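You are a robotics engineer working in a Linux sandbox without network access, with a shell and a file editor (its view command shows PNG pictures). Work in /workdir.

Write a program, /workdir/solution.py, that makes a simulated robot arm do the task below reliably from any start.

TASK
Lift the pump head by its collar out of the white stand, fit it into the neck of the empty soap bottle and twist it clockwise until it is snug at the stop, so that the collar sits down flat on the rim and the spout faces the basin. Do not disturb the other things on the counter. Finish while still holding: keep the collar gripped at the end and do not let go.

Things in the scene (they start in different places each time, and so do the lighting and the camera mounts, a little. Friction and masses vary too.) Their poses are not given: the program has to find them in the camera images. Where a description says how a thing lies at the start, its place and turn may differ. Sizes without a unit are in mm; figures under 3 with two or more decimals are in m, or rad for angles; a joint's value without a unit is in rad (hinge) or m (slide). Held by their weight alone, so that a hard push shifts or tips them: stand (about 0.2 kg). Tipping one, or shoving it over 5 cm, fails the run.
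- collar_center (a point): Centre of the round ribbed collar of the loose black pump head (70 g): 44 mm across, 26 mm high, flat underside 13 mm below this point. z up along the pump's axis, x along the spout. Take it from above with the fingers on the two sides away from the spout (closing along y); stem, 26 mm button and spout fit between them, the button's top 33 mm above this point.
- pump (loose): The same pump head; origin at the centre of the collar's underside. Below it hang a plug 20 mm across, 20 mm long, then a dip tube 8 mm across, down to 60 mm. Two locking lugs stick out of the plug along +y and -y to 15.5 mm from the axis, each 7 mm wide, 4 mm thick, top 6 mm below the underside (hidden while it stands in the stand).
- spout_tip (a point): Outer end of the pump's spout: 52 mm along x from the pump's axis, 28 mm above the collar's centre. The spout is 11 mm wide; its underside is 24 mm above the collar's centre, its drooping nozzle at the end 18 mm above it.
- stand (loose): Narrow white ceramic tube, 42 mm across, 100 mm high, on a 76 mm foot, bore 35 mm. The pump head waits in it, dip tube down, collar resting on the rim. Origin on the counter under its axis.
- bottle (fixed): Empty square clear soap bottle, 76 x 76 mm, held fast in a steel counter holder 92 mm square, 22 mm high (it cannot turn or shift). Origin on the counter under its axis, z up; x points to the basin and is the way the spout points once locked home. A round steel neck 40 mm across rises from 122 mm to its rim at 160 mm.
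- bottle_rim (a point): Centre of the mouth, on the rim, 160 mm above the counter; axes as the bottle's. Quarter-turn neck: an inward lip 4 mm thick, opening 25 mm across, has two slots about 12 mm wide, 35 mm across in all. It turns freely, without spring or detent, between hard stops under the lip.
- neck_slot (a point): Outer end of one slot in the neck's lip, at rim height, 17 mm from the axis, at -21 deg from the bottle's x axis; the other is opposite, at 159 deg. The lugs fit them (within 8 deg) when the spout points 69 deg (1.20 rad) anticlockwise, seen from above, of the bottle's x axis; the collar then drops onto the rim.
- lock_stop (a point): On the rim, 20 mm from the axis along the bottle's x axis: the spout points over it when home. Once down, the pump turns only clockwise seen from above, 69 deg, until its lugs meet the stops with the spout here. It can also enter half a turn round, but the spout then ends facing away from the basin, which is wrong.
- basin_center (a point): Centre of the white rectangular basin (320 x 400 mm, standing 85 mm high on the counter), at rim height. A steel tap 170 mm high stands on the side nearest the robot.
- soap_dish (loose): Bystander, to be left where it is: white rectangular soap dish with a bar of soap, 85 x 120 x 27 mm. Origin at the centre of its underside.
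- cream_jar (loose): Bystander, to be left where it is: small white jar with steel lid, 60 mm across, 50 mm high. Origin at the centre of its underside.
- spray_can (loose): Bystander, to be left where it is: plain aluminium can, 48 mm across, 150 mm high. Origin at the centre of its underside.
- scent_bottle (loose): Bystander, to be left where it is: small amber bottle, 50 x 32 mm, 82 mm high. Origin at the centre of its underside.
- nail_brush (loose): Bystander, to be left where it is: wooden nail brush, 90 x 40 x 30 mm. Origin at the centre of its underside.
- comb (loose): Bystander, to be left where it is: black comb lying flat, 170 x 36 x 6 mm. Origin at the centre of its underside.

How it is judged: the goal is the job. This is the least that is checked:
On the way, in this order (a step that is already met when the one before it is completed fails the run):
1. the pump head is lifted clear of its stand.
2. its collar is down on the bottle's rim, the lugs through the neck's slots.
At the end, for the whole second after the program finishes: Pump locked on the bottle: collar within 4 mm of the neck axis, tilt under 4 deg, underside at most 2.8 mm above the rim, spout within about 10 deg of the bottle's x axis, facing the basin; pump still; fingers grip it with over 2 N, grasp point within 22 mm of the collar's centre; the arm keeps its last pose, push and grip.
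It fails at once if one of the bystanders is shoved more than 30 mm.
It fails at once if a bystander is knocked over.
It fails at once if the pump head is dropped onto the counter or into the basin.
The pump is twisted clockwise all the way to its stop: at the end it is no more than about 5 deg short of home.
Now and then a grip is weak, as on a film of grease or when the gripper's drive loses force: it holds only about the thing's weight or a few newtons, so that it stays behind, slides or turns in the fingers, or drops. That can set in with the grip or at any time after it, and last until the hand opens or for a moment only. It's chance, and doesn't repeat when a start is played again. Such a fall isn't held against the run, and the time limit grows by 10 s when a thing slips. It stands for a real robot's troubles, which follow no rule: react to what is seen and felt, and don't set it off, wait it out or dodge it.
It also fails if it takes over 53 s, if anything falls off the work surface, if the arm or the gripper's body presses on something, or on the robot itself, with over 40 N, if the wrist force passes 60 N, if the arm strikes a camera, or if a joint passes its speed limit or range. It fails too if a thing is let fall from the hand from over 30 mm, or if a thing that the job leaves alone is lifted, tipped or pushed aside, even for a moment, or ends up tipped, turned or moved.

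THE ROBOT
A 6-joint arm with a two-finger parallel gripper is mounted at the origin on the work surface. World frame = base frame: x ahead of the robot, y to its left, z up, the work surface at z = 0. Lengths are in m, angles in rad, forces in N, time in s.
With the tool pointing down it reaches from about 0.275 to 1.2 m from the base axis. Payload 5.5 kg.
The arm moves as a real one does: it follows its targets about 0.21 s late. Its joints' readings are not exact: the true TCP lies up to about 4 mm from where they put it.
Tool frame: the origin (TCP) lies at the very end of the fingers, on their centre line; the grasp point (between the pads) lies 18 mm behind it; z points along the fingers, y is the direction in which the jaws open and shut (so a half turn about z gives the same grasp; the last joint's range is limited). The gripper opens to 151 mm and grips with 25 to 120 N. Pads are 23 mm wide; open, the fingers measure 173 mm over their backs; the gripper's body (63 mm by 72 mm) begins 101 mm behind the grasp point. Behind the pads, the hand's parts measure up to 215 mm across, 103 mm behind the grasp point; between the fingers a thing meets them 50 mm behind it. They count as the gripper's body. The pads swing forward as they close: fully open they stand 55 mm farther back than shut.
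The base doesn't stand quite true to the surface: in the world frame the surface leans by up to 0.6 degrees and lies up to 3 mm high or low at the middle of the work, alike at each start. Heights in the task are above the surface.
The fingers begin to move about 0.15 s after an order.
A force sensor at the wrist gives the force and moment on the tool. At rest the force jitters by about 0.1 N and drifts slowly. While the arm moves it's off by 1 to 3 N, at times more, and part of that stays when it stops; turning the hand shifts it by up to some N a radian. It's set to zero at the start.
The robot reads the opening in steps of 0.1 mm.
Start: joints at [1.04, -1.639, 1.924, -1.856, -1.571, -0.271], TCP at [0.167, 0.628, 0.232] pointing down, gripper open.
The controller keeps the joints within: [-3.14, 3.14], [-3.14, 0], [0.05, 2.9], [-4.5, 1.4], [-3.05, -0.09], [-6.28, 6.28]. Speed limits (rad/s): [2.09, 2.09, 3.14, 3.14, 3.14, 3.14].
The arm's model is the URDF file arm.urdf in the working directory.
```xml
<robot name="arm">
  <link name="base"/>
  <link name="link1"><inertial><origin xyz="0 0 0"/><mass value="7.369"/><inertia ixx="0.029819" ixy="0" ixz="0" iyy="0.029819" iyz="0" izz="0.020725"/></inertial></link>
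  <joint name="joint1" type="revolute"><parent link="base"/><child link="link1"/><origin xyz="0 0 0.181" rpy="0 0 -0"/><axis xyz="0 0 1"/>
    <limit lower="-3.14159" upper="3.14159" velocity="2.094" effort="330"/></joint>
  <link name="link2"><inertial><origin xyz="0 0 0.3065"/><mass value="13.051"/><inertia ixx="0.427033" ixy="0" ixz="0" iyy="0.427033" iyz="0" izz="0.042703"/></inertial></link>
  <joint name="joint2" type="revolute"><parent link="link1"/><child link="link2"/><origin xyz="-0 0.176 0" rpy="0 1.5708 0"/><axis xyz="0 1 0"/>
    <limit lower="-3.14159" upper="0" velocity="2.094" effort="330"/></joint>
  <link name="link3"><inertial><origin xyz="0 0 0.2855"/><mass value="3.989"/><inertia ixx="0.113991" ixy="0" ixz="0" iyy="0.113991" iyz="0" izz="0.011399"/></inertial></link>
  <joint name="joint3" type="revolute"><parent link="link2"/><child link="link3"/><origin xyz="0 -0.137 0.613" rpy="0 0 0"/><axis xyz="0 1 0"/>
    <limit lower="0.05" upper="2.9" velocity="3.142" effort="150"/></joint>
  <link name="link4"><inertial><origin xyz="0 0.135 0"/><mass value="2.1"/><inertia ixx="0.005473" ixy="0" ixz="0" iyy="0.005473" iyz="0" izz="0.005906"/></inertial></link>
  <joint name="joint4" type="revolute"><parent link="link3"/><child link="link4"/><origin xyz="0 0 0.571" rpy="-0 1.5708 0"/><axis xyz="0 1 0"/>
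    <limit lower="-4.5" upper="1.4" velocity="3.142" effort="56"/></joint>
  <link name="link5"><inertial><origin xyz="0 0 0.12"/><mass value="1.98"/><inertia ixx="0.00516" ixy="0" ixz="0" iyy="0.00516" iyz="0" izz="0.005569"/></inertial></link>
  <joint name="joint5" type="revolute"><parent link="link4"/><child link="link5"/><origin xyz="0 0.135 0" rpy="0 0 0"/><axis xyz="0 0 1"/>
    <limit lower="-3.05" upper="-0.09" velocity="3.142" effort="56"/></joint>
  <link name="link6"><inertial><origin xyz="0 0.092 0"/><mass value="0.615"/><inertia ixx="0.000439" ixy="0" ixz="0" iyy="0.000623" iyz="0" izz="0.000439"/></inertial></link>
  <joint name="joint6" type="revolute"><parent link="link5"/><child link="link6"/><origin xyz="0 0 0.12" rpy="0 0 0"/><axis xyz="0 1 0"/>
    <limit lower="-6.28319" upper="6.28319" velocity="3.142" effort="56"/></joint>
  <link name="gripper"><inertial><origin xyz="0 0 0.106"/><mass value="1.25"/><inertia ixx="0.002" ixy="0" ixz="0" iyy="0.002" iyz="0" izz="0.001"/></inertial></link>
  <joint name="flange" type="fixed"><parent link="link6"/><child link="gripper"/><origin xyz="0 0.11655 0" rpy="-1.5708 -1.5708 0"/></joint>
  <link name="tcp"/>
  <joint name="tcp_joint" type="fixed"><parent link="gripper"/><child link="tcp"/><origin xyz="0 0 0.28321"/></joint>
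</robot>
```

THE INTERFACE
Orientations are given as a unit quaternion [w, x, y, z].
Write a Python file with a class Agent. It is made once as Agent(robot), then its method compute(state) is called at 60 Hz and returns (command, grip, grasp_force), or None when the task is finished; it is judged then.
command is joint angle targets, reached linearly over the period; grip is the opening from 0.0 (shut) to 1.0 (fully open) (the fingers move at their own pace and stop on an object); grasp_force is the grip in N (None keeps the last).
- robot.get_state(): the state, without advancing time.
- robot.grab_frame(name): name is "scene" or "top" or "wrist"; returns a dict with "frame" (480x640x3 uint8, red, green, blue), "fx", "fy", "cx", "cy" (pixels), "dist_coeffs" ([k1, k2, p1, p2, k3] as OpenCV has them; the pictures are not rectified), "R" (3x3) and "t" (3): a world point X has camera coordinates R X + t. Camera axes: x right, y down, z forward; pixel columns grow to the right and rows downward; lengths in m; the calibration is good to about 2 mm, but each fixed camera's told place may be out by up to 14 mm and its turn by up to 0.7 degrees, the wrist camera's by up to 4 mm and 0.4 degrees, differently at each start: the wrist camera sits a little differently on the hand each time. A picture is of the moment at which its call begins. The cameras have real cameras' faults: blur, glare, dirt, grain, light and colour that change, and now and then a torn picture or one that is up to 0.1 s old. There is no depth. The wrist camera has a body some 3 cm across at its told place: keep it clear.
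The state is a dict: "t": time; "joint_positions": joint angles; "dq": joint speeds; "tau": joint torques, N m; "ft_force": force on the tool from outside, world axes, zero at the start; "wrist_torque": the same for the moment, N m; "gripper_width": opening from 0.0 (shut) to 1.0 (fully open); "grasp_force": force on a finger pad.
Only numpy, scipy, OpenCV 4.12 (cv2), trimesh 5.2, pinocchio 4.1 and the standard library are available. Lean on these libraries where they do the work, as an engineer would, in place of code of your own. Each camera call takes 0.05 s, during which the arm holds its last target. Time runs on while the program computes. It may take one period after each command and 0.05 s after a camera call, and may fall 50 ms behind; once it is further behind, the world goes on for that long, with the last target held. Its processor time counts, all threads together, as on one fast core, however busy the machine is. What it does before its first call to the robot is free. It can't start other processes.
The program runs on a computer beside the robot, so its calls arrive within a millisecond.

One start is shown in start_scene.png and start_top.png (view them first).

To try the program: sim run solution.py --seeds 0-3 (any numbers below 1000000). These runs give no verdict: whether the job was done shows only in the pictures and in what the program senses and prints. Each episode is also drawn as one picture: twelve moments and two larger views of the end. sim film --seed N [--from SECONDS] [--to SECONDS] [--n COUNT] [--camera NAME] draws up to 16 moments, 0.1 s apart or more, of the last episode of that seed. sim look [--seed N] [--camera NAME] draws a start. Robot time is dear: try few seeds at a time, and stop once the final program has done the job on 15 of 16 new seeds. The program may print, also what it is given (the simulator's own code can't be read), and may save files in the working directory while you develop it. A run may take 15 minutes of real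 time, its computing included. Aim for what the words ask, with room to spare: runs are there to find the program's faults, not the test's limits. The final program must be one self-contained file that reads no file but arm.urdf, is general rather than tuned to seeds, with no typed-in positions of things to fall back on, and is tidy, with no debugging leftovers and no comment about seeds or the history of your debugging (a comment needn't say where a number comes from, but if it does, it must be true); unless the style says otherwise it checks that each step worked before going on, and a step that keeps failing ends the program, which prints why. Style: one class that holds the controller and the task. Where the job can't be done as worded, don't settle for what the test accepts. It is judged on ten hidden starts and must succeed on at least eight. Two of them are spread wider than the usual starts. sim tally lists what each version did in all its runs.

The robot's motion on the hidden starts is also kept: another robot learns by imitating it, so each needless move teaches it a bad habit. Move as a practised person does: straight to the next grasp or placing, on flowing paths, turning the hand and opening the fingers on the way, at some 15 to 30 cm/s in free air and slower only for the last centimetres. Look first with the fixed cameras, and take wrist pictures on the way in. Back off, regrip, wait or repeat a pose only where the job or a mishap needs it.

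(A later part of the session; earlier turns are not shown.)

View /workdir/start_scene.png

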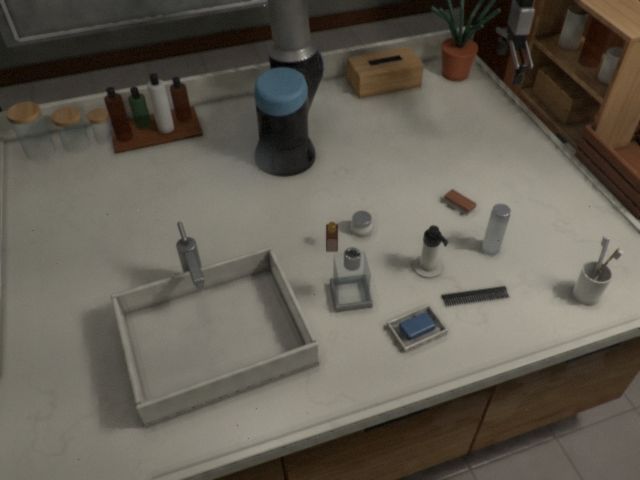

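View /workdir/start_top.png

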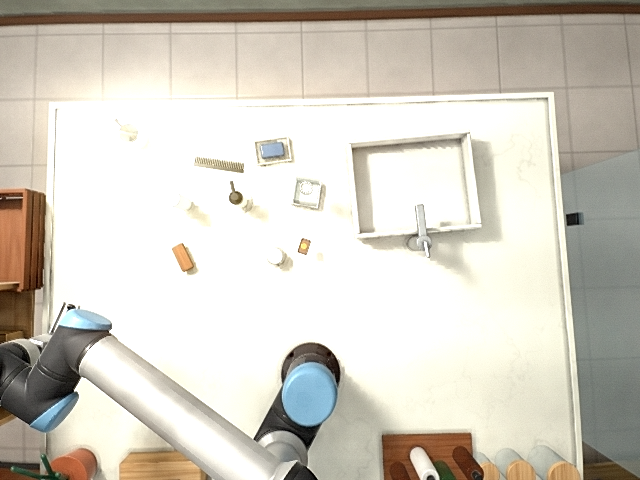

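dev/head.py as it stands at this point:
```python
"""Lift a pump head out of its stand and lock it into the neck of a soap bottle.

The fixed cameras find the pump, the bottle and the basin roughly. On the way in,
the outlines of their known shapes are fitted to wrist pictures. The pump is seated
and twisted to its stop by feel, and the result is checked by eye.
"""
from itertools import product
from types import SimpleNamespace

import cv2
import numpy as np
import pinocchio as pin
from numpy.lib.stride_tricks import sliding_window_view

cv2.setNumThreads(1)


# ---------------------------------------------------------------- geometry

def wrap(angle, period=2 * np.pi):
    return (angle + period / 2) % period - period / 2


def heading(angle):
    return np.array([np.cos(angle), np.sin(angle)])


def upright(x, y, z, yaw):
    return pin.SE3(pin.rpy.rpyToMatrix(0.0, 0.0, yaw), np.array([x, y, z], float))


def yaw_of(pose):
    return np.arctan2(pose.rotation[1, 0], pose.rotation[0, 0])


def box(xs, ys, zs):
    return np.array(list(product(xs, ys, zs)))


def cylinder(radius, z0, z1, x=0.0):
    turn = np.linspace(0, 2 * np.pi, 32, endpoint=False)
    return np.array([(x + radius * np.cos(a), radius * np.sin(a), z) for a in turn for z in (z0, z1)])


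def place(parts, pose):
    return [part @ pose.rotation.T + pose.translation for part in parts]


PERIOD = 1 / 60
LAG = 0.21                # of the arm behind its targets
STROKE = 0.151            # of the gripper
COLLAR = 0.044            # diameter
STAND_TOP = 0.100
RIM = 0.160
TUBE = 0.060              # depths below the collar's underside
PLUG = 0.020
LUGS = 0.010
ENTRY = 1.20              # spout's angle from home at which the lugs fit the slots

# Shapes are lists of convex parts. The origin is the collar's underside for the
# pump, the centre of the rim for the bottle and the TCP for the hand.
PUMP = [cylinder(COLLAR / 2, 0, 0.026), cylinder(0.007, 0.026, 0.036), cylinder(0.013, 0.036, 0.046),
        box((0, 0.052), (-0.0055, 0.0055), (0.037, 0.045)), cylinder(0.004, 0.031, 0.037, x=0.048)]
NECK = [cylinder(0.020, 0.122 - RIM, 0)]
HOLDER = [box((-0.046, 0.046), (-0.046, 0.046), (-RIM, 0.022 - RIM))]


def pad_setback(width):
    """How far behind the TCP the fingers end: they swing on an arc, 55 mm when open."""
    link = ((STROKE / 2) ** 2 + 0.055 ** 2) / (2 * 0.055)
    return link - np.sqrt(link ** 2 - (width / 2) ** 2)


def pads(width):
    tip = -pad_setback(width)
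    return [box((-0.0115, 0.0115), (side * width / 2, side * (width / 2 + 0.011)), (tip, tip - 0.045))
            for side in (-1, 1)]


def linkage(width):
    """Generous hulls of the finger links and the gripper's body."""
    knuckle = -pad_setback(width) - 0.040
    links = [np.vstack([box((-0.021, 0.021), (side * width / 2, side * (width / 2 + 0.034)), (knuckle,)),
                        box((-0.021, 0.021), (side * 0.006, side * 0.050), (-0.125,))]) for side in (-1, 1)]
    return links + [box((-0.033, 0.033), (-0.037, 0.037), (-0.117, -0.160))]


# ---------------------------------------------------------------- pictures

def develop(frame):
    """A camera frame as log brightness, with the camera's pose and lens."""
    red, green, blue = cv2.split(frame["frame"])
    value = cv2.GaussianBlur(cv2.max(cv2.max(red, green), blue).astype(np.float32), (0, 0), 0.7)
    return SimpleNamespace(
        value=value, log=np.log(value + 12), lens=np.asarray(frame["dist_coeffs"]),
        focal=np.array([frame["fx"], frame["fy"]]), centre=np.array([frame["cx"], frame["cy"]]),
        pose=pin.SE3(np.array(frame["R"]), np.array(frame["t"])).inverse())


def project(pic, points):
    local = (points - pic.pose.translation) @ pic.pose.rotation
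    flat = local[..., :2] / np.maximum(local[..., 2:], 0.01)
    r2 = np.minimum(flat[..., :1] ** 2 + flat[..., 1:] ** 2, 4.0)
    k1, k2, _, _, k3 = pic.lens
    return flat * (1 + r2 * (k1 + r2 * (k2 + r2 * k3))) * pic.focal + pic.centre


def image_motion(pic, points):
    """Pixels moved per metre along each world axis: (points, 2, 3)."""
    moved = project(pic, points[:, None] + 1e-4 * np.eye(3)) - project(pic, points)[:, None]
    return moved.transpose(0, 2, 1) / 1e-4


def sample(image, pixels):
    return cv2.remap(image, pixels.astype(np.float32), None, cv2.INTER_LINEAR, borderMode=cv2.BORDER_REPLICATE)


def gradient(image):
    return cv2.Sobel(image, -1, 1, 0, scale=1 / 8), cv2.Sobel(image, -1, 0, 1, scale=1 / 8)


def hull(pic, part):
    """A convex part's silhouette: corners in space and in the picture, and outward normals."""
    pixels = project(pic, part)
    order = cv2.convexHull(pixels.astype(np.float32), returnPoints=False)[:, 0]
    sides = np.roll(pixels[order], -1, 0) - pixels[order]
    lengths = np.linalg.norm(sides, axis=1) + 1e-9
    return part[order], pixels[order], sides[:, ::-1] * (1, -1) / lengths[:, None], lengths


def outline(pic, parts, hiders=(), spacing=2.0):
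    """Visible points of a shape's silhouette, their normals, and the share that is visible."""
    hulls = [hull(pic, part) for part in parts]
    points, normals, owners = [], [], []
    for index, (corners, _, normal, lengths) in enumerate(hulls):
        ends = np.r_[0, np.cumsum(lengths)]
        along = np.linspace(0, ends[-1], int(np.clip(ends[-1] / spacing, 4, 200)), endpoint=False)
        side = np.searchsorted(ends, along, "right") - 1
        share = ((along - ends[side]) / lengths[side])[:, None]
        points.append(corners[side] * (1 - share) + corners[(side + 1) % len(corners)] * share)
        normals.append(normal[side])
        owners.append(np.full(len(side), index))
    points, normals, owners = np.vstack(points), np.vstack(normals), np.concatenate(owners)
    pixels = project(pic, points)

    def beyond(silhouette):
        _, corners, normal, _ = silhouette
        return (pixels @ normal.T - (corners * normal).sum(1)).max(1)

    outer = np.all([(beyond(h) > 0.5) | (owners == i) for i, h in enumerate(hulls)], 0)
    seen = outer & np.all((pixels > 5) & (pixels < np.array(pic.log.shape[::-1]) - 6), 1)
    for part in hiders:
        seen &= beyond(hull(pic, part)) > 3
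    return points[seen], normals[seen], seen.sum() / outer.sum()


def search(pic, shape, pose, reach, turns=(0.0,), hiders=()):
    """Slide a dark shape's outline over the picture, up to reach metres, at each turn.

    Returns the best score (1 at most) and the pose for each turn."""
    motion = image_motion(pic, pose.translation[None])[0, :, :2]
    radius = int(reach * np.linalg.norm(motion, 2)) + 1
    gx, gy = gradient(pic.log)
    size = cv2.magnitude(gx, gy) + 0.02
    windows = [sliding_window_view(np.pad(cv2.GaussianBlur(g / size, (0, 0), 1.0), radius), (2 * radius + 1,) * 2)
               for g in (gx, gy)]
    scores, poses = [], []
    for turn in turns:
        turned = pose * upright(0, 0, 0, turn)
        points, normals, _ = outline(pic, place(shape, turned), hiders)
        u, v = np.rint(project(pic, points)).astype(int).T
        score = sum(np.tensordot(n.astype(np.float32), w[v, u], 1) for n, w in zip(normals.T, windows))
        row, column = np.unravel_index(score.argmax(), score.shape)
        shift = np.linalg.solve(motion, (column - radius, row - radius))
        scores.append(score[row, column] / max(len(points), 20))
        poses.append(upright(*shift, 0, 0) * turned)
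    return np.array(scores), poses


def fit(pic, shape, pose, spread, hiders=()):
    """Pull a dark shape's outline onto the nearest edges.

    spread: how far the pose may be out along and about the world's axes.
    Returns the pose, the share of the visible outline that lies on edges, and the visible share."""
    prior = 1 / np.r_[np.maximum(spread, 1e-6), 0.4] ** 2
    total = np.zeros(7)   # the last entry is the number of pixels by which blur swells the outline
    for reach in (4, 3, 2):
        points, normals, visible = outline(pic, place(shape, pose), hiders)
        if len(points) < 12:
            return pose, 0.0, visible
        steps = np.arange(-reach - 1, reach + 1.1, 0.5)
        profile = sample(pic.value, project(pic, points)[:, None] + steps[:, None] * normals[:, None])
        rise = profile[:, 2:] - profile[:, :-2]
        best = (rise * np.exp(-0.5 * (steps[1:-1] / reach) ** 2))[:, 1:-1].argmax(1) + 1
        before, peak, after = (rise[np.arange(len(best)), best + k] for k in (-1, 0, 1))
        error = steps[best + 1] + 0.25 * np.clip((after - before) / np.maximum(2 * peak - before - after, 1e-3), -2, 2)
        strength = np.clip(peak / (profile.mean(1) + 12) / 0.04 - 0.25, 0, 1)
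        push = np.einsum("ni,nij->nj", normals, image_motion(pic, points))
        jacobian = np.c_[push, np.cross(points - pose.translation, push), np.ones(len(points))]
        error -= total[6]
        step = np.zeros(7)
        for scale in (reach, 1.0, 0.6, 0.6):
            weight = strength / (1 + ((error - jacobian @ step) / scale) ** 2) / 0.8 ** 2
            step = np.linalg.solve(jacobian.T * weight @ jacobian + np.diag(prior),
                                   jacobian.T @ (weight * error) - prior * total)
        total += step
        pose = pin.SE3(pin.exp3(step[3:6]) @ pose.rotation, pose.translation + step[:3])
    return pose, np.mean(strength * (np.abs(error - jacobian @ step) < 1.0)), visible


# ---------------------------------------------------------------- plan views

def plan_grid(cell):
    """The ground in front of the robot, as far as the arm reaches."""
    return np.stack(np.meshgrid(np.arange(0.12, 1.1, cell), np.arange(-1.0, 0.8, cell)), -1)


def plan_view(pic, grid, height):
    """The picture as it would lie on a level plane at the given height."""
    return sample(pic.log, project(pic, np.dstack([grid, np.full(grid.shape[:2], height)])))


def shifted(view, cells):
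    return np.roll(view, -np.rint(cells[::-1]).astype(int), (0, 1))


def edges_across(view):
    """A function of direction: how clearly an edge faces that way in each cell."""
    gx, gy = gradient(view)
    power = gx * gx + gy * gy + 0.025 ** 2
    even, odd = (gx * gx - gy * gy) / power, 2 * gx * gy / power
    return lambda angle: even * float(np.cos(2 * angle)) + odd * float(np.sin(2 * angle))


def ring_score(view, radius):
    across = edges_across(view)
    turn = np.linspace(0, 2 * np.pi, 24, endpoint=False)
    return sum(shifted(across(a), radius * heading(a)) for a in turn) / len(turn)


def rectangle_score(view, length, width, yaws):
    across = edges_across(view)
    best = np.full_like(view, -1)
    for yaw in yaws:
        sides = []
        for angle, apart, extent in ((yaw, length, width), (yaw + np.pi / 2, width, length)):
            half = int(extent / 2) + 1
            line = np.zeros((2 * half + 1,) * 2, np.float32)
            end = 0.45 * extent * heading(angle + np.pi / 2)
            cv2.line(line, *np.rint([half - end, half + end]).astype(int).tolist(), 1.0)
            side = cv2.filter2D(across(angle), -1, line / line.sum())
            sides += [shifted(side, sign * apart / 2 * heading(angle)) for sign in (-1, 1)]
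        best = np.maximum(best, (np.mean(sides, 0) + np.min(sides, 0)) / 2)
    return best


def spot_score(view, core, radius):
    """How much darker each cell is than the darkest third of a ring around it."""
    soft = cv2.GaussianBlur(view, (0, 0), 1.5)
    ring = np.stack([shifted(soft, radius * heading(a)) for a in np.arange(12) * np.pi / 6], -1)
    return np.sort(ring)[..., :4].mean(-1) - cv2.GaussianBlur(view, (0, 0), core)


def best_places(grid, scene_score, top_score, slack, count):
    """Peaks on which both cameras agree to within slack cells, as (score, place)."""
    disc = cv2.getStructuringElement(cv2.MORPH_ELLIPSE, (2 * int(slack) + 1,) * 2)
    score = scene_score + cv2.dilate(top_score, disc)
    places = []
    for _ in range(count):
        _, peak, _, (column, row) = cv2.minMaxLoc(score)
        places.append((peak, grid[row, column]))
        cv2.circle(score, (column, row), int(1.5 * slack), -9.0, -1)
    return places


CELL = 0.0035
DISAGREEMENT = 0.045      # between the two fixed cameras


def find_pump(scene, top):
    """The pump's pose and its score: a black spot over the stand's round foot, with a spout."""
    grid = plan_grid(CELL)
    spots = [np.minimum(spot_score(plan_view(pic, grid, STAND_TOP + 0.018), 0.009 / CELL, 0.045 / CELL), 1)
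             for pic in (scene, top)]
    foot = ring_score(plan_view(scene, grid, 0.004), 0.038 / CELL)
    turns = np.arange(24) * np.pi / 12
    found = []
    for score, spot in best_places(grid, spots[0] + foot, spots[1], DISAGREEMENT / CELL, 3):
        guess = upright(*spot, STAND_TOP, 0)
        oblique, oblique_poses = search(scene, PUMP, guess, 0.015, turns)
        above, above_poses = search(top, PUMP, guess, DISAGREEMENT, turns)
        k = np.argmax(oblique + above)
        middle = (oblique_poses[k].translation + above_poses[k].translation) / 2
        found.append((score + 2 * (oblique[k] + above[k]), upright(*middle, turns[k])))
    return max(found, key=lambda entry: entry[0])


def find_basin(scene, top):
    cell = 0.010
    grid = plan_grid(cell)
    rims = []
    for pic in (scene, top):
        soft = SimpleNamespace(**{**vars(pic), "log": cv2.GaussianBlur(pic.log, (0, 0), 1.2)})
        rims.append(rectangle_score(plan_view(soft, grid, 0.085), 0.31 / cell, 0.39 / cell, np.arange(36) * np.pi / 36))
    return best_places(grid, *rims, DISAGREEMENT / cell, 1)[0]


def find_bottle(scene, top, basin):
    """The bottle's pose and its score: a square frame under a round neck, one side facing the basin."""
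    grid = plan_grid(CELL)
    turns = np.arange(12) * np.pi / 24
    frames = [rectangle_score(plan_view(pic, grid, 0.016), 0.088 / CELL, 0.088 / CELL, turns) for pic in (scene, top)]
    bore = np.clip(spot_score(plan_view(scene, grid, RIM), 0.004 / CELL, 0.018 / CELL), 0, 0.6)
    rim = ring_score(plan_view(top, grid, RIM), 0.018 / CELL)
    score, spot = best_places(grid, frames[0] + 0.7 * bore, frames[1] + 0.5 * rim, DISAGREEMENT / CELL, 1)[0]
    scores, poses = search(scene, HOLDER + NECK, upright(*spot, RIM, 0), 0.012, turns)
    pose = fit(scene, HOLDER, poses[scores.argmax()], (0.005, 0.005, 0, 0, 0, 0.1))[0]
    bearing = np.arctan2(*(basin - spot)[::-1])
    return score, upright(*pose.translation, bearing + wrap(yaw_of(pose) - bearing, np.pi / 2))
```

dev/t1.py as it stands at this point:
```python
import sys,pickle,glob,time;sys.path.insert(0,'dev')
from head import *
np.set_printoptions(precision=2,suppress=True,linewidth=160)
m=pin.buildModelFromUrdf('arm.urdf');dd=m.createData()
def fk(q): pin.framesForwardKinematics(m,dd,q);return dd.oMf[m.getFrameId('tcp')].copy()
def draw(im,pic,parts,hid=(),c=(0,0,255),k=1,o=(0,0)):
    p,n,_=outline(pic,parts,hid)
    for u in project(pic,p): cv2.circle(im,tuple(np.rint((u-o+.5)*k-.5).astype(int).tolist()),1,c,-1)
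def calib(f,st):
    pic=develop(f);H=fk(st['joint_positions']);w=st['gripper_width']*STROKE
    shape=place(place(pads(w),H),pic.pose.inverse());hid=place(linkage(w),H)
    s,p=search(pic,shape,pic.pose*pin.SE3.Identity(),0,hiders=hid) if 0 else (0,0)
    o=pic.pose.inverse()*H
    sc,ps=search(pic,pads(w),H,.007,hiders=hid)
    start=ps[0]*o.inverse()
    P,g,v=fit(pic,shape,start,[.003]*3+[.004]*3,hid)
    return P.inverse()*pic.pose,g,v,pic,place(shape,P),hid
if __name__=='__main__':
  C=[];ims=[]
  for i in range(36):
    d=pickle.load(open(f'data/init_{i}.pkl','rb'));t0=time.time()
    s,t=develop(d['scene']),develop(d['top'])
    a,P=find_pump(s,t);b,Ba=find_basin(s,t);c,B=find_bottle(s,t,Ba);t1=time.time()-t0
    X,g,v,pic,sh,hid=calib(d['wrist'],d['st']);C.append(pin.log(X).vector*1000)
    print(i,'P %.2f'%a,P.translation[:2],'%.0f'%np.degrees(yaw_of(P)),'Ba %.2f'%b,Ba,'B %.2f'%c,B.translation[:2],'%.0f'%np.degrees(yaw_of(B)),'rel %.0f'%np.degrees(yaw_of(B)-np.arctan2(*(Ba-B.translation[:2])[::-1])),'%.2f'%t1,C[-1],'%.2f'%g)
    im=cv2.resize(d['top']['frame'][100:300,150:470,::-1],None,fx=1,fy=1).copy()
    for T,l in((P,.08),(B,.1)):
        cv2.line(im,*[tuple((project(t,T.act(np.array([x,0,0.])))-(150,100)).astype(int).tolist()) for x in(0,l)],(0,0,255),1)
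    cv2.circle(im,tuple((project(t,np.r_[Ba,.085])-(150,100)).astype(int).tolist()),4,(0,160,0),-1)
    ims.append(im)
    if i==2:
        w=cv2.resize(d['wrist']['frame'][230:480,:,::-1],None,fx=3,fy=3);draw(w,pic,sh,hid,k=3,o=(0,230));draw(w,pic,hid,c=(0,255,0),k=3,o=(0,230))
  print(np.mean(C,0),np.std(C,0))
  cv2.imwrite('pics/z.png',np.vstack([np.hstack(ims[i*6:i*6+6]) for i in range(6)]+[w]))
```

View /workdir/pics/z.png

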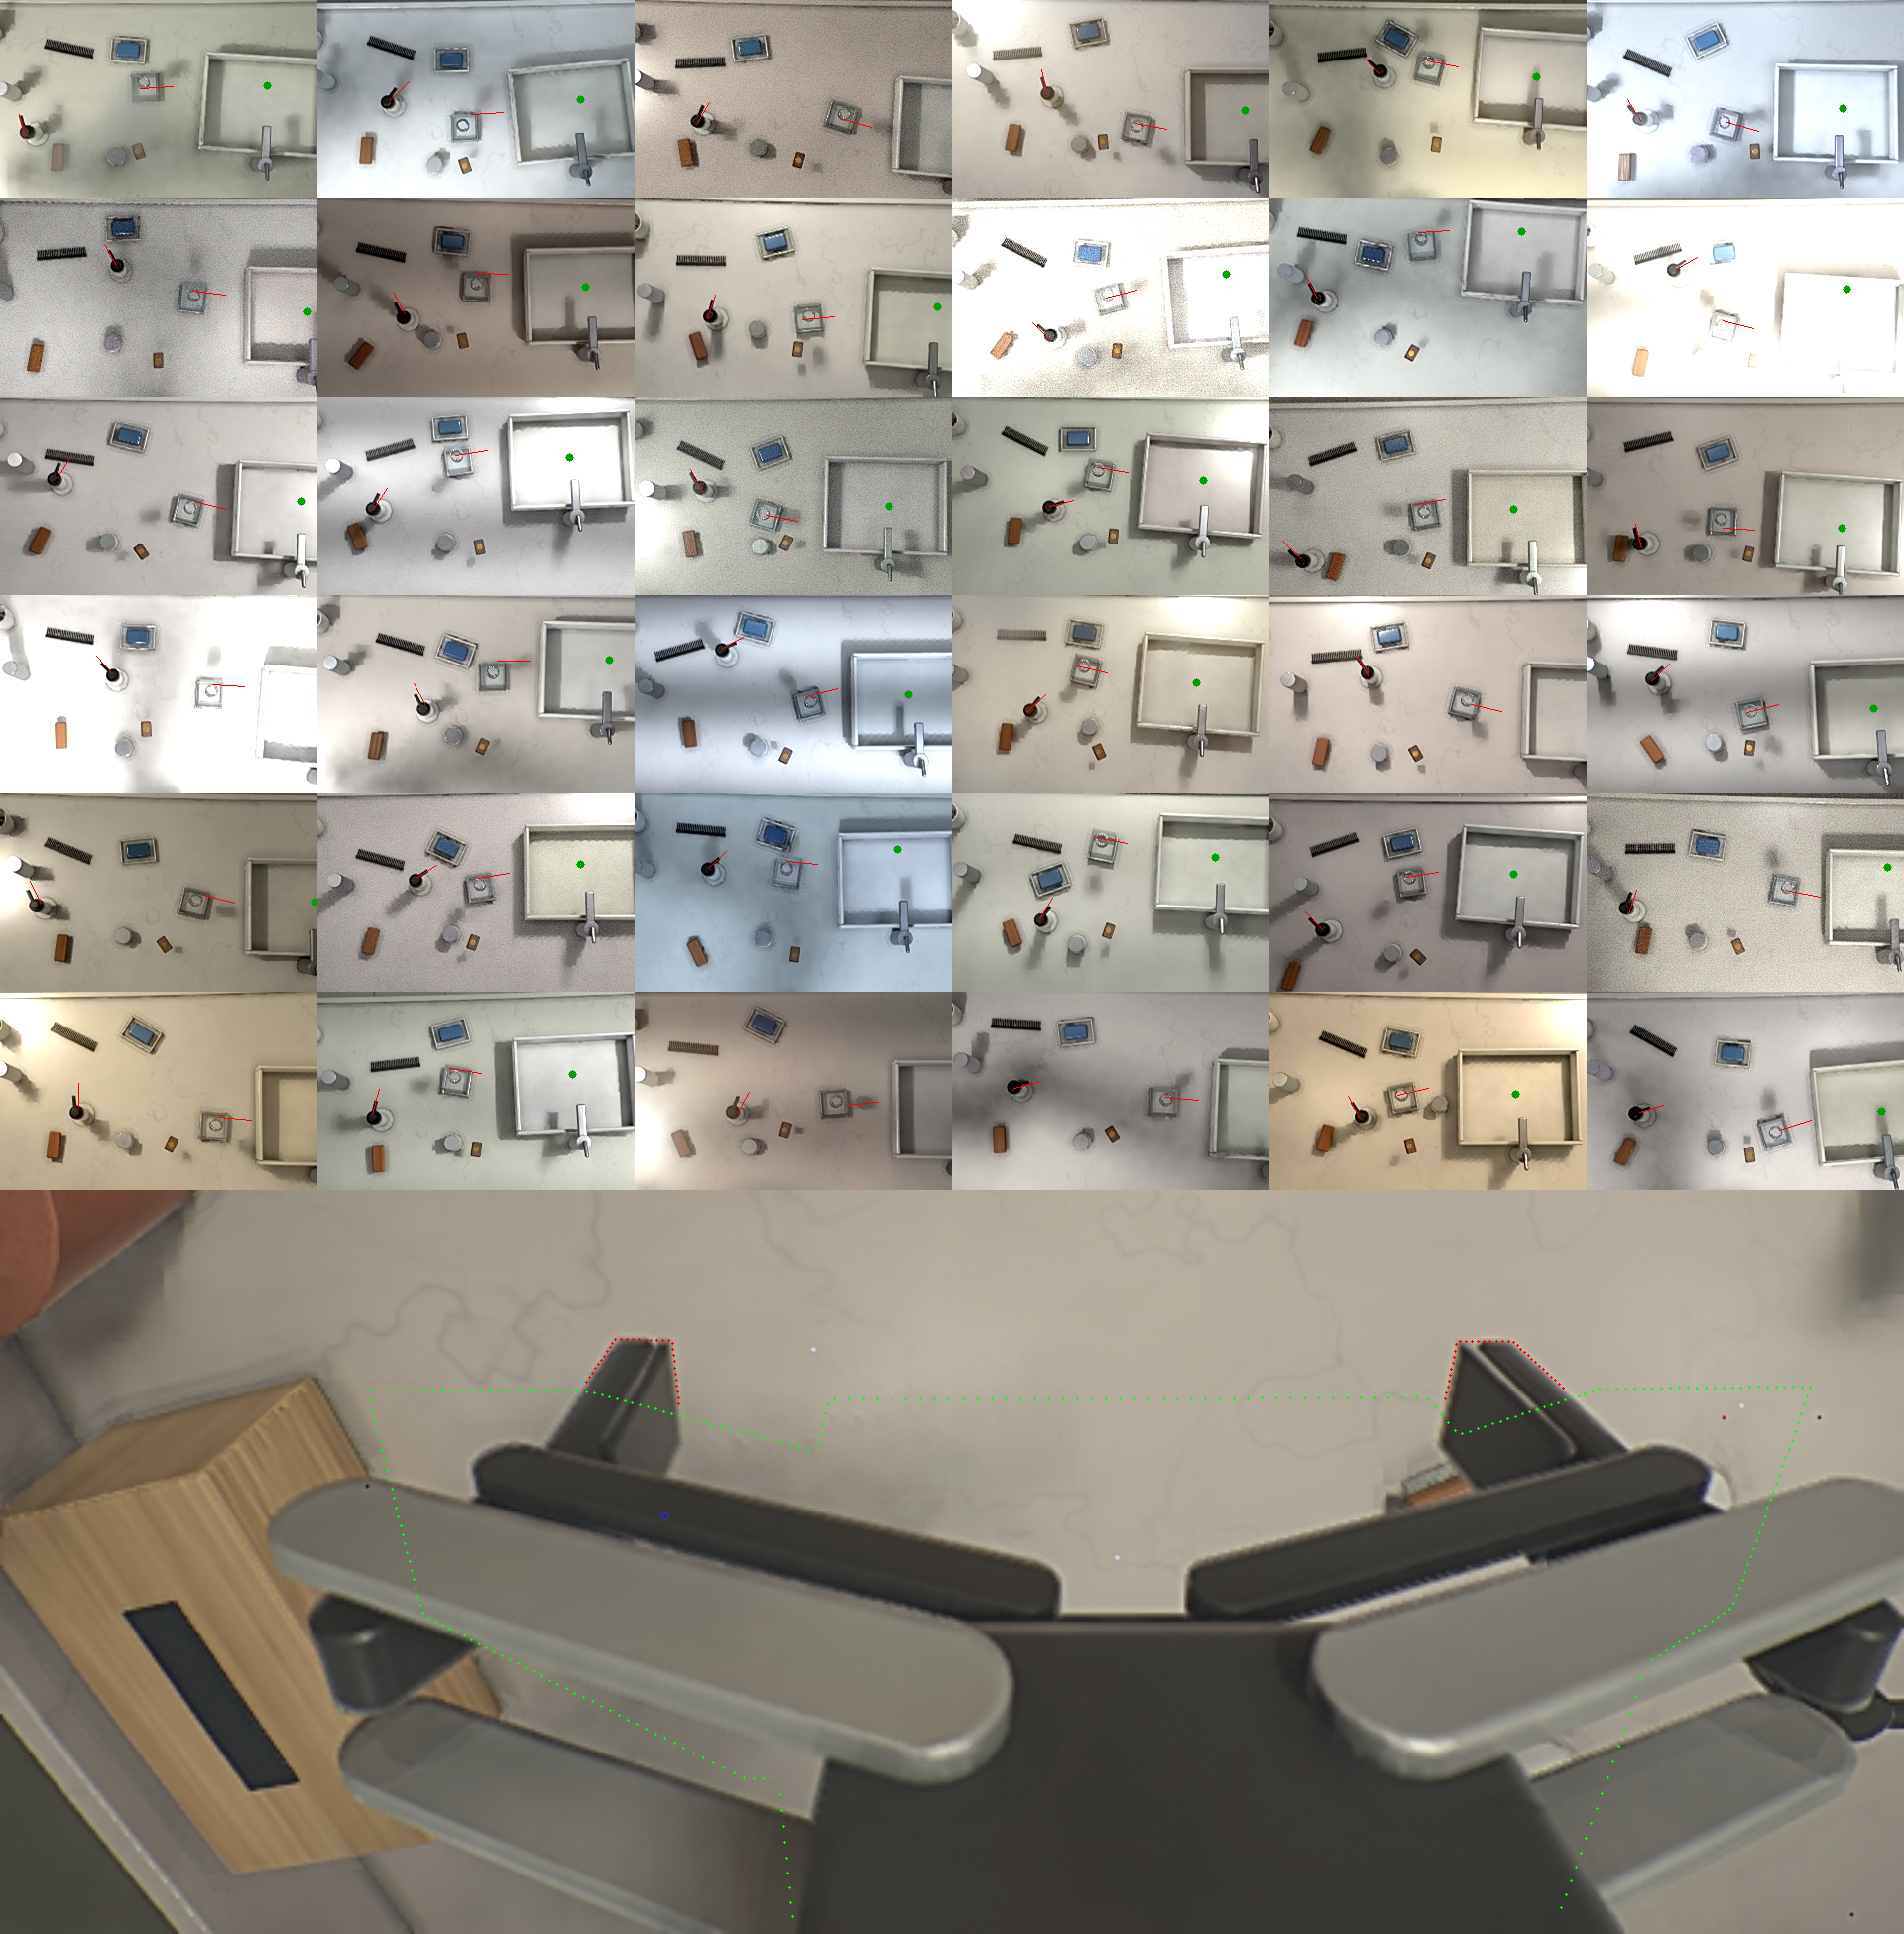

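```bash
cd /workdir; python3 - <<'E'
s=open('dev/head.py').read()
a=s.index('def linkage');b=s.index('# ---------------------------------------------------------------- pictures')
s=s[:a]+'''def linkage(width):
    """Hulls of the finger links and the gripper's body."""
    tip, half = -pad_setback(width), width / 2
    link = np.vstack([box((-0.012, 0.012), (half + 0.004, half + 0.018), (tip - 0.042,)),
                      box((-0.020, 0.020), (half + 0.018, half + 0.038), (tip - 0.056,)),
                      box((-0.020, 0.020), (0.007, 0.036), (-0.140,))])
    return [link, link * (1, -1, 1), box((-0.032, 0.032), (-0.037, 0.037), (-0.148, -0.175))]


'''+s[b:]
open('dev/head.py','w').write(s)
E
cat > dev/t2.py <<'E'
from t1 import *
np.set_printoptions(precision=1,suppress=True,linewidth=160)
out=[]
for k,fn in enumerate(sorted(glob.glob('data/p1_*'))):
    log,pics=pickle.load(open(fn,'rb'))
    d=pickle.load(open(f'data/init_{k}.pkl','rb'));X=calib(d['wrist'],d['st'])[0].inverse()
    s,t=develop(pics[0][2]),develop(pics[1][2])
    a,P=find_pump(s,t);b,Ba=find_basin(s,t);c,B=find_bottle(s,t,Ba)
    for tag,st,f in pics[2:]:
        pic=develop(f);H=fk(st['joint_positions']);mount=(H.inverse()*pic.pose).translation*1e3;pic.pose=pic.pose*X;w=st['gripper_width']*STROKE
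        J=pin.computeFrameJacobian(m,dd,st['joint_positions'],m.getFrameId('tcp'),pin.LOCAL_WORLD_ALIGNED)@st['dq']
        hid=place(linkage(w)+pads(w),H);im=f['frame'][...,::-1].copy();print(tag,'v',J[:3]*1e3,'w%.1f'%J[5],mount,end=' ')
        for name,sh,T in(('P',PUMP,P),('B',NECK+HOLDER,B)):
            if outline(pic,place(sh[:1],T),hid)[2]<.4: continue
            t0=time.time()
            sc,ps=search(pic,sh,T,.035,np.radians([-10,0,10]) if name=='P' else (0,),hid);Q=ps[sc.argmax()];t1=time.time()
            if name=='P': Q,g,v=fit(pic,PUMP,Q,(.003,.003,.004,0,0,.1),hid)
            else:
                Q2,g2,v2=fit(pic,HOLDER,Q,(.003,.003,0,0,0,.1),hid+place(NECK,Q));Q,g,v=fit(pic,NECK,Q,(.003,.003,.004,0,0,0),hid)
                print('H',Q2.translation*1e3,'%.1f %.2f'%(np.degrees(yaw_of(Q2)),g2),end=' ');draw(im,pic,place(HOLDER,Q2),hid+place(NECK,Q),(255,0,0));sh=NECK
            z=Q.translation[2];c=pic.pose.translation;p=c+(Q.translation-c)*(T.translation[2]-c[2])/(z-c[2])
            print(name,p[:2]*1e3,'z%.1f'%(z*1e3),'%.1f s%.2f g%.2f v%.2f'%(np.degrees(yaw_of(Q)),sc.max(),g,v),'%dms+%d'%((t1-t0)*1e3,(time.time()-t1)*1e3),end=' ')
            draw(im,pic,place(sh,Q),hid)
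        print();draw(im,pic,hid,c=(0,255,0));out.append(im)
cv2.imwrite('pics/z.png',np.vstack([np.hstack([out[i] for i in r]) for r in((2,7,9),(13,17,19))]))
E
OMP_NUM_THREADS=1 python3 dev/t2.py;OMP_NUM_THREADS=1 python3 dev/t1.py | tail -1;  python3 dev/t2.py >/dev/null
```

View /workdir/pics/z.png

```text
mv v [ 153.6 -125.9   -7.7] w-0.6 [  96.1  -21.9 -223.1] P [439.8 395.9] z98.8 16.6 s0.72 g0.82 v0.82 16ms+8 
mv v [ 213.8 -177.5  -10.1] w-0.9 [  96.1  -21.9 -223.1] P [437.1 397.7] z102.6 17.8 s0.80 g0.81 v1.00 14ms+8 
mv v [ 149.1 -126.3   -7. ] w-0.6 [  96.1  -21.8 -223.1] P [434.  400.2] z103.9 16.6 s0.77 g0.95 v1.00 13ms+8 
a v [ 0.2 -0.1 -0.1] w-0.0 [  96.1  -21.8 -223.1] P [433.  401.6] z102.1 17.1 s0.75 g0.99 v1.00 14ms+8 
b v [-0.  -0.3 -0.3] w0.0 [  96.1  -21.9 -223.1] P [433.  400.9] z103.1 17.0 s0.71 g0.90 v1.00 14ms+8 
c v [-0.6  0.7 -0.1] w0.0 [  96.1  -21.8 -223.1] P [446.2 405.8] z99.7 18.4 s0.59 g0.92 v0.54 14ms+8 
mv v [ 161.7 -377.3    0.8] w-0.7 [  96.1  -21.9 -223.1] P [444.3 405.1] z104.4 18.2 s0.75 g0.98 v1.00 14ms+8 H [602.1  37.2 160. ] -87.3 0.93 B [602.6  36.3] z163.9 -88.3 s0.54 g0.99 v1.00 9ms+13 
mv v [ 181.4 -438.5   -0. ] w-0.8 [  96.1  -21.9 -223.1] P [443.2 405.2] z102.0 17.5 s0.70 g0.91 v1.00 15ms+9 H [601.  38. 160.] -87.4 0.73 B [600.6  38.1] z162.8 -88.3 s0.51 g0.92 v1.00 8ms+14 
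d v [ 0.5 -0.6 -0.5] w-0.0 [  96.1  -21.9 -223.1] H [592.4  44.7 160. ] -87.3 0.74 B [591.8  41.5] z157.6 -88.3 s0.41 g0.34 v0.93 9ms+13 
e v [ 0.7  0.4 -0.6] w0.0 [  96.1  -21.9 -223.1] H [592.7  45.  160. ] -87.2 0.77 B [592.3  42.4] z156.3 -88.3 s0.41 g0.19 v0.85 9ms+13 
mv v [ 237.6 -206.9   -6.7] w-0.6 [  96.1  -21.9 -223.1] 
mv v [ 329.3 -293.5   -9.9] w-0.9 [  96.1  -21.9 -223.1] P [537.  284.4] z98.7 -36.2 s0.73 g0.81 v0.94 11ms+7 H [466.5  44.4 160. ] -87.9 0.64 B [455.1  43.9] z159.1 -88.8 s0.55 g0.98 v0.83 5ms+11 
mv v [ 229.2 -211.6   -7.7] w-0.6 [  96.1  -21.9 -223.1] P [535.6 288.4] z100.6 -36.3 s0.73 g1.00 v1.00 10ms+6 H [458.4  47.5 160. ] -89.3 0.84 B [455.   45.8] z159.3 -88.8 s0.43 g0.96 v0.59 6ms+12 
a v [ 1.  -0.2  0.8] w-0.0 [  96.1  -21.9 -223.1] P [535.3 290.3] z103.9 -36.3 s0.64 g0.99 v1.00 9ms+5 H [470.8  41.9 160. ] -85.0 0.68 B [473.1  44.9] z158.7 -88.8 s0.33 g0.10 v0.28 5ms+9 
b v [ 0.2 -1.  -0.7] w-0.0 [  96.1  -21.9 -223.1] P [535.2 289.9] z104.2 -36.1 s0.59 g0.98 v0.91 13ms+5 H [455.5  48.5 160. ] -88.6 0.96 B [456.5  47.6] z160.0 -88.8 s0.42 g0.00 v0.00 5ms+7 
c v [-0.6 -0.4 -0.7] w0.0 [  96.1  -21.8 -223.1] P [549.2 280.3] z100.0 -36.5 s0.61 g0.81 v0.74 11ms+7 H [472.2  35.9 160. ] -88.7 0.82 B [467.5  34.2] z162.7 -88.8 s0.38 g1.00 v0.49 16ms+12 
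mv v [ -88.7 -247.6    1.1] w-0.7 [  96.1  -21.9 -223.1] P [547.9 279.8] z101.3 -36.0 s0.76 g0.91 v0.84 7ms+5 H [467.3  34.5 160. ] -88.4 0.76 B [466.6  34.8] z160.8 -88.8 s0.51 g0.82 v1.00 7ms+10 
mv v [-104.9 -285.8   -0.2] w-0.8 [  96.1  -21.9 -223.1] P [546.6 279.5] z98.9 -33.6 s0.76 g0.92 v0.73 9ms+7 H [472.9  34.3 160. ] -88.0 0.91 B [465.4  34.9] z161.3 -88.8 s0.45 g0.72 v1.00 6ms+11 
d v [-0.9 -0.2 -0.2] w-0.0 [  96.1  -21.9 -223.1] P [545.1 280.1] z101.6 -36.0 s0.60 g0.90 v1.00 14ms+6 H [464.3  35.  160. ] -88.2 0.91 B [463.4  35.2] z160.7 -88.8 s0.47 g0.91 v1.00 7ms+12 
e v [ 0.6 -0.7 -0.8] w-0.0 [  96.1  -21.8 -223.2] P [545.6 280.8] z101.9 -36.4 s0.56 g0.83 v0.92 13ms+5 H [465.5  33.9 160. ] -88.0 0.83 B [463.6  35.2] z161.1 -88.8 s0.47 g0.98 v0.90 7ms+11 
[ 0.86 -0.8  -0.38 -1.38 -0.48 -1.03] [1.6  1.86 1.66 0.75 1.22 3.33]
```

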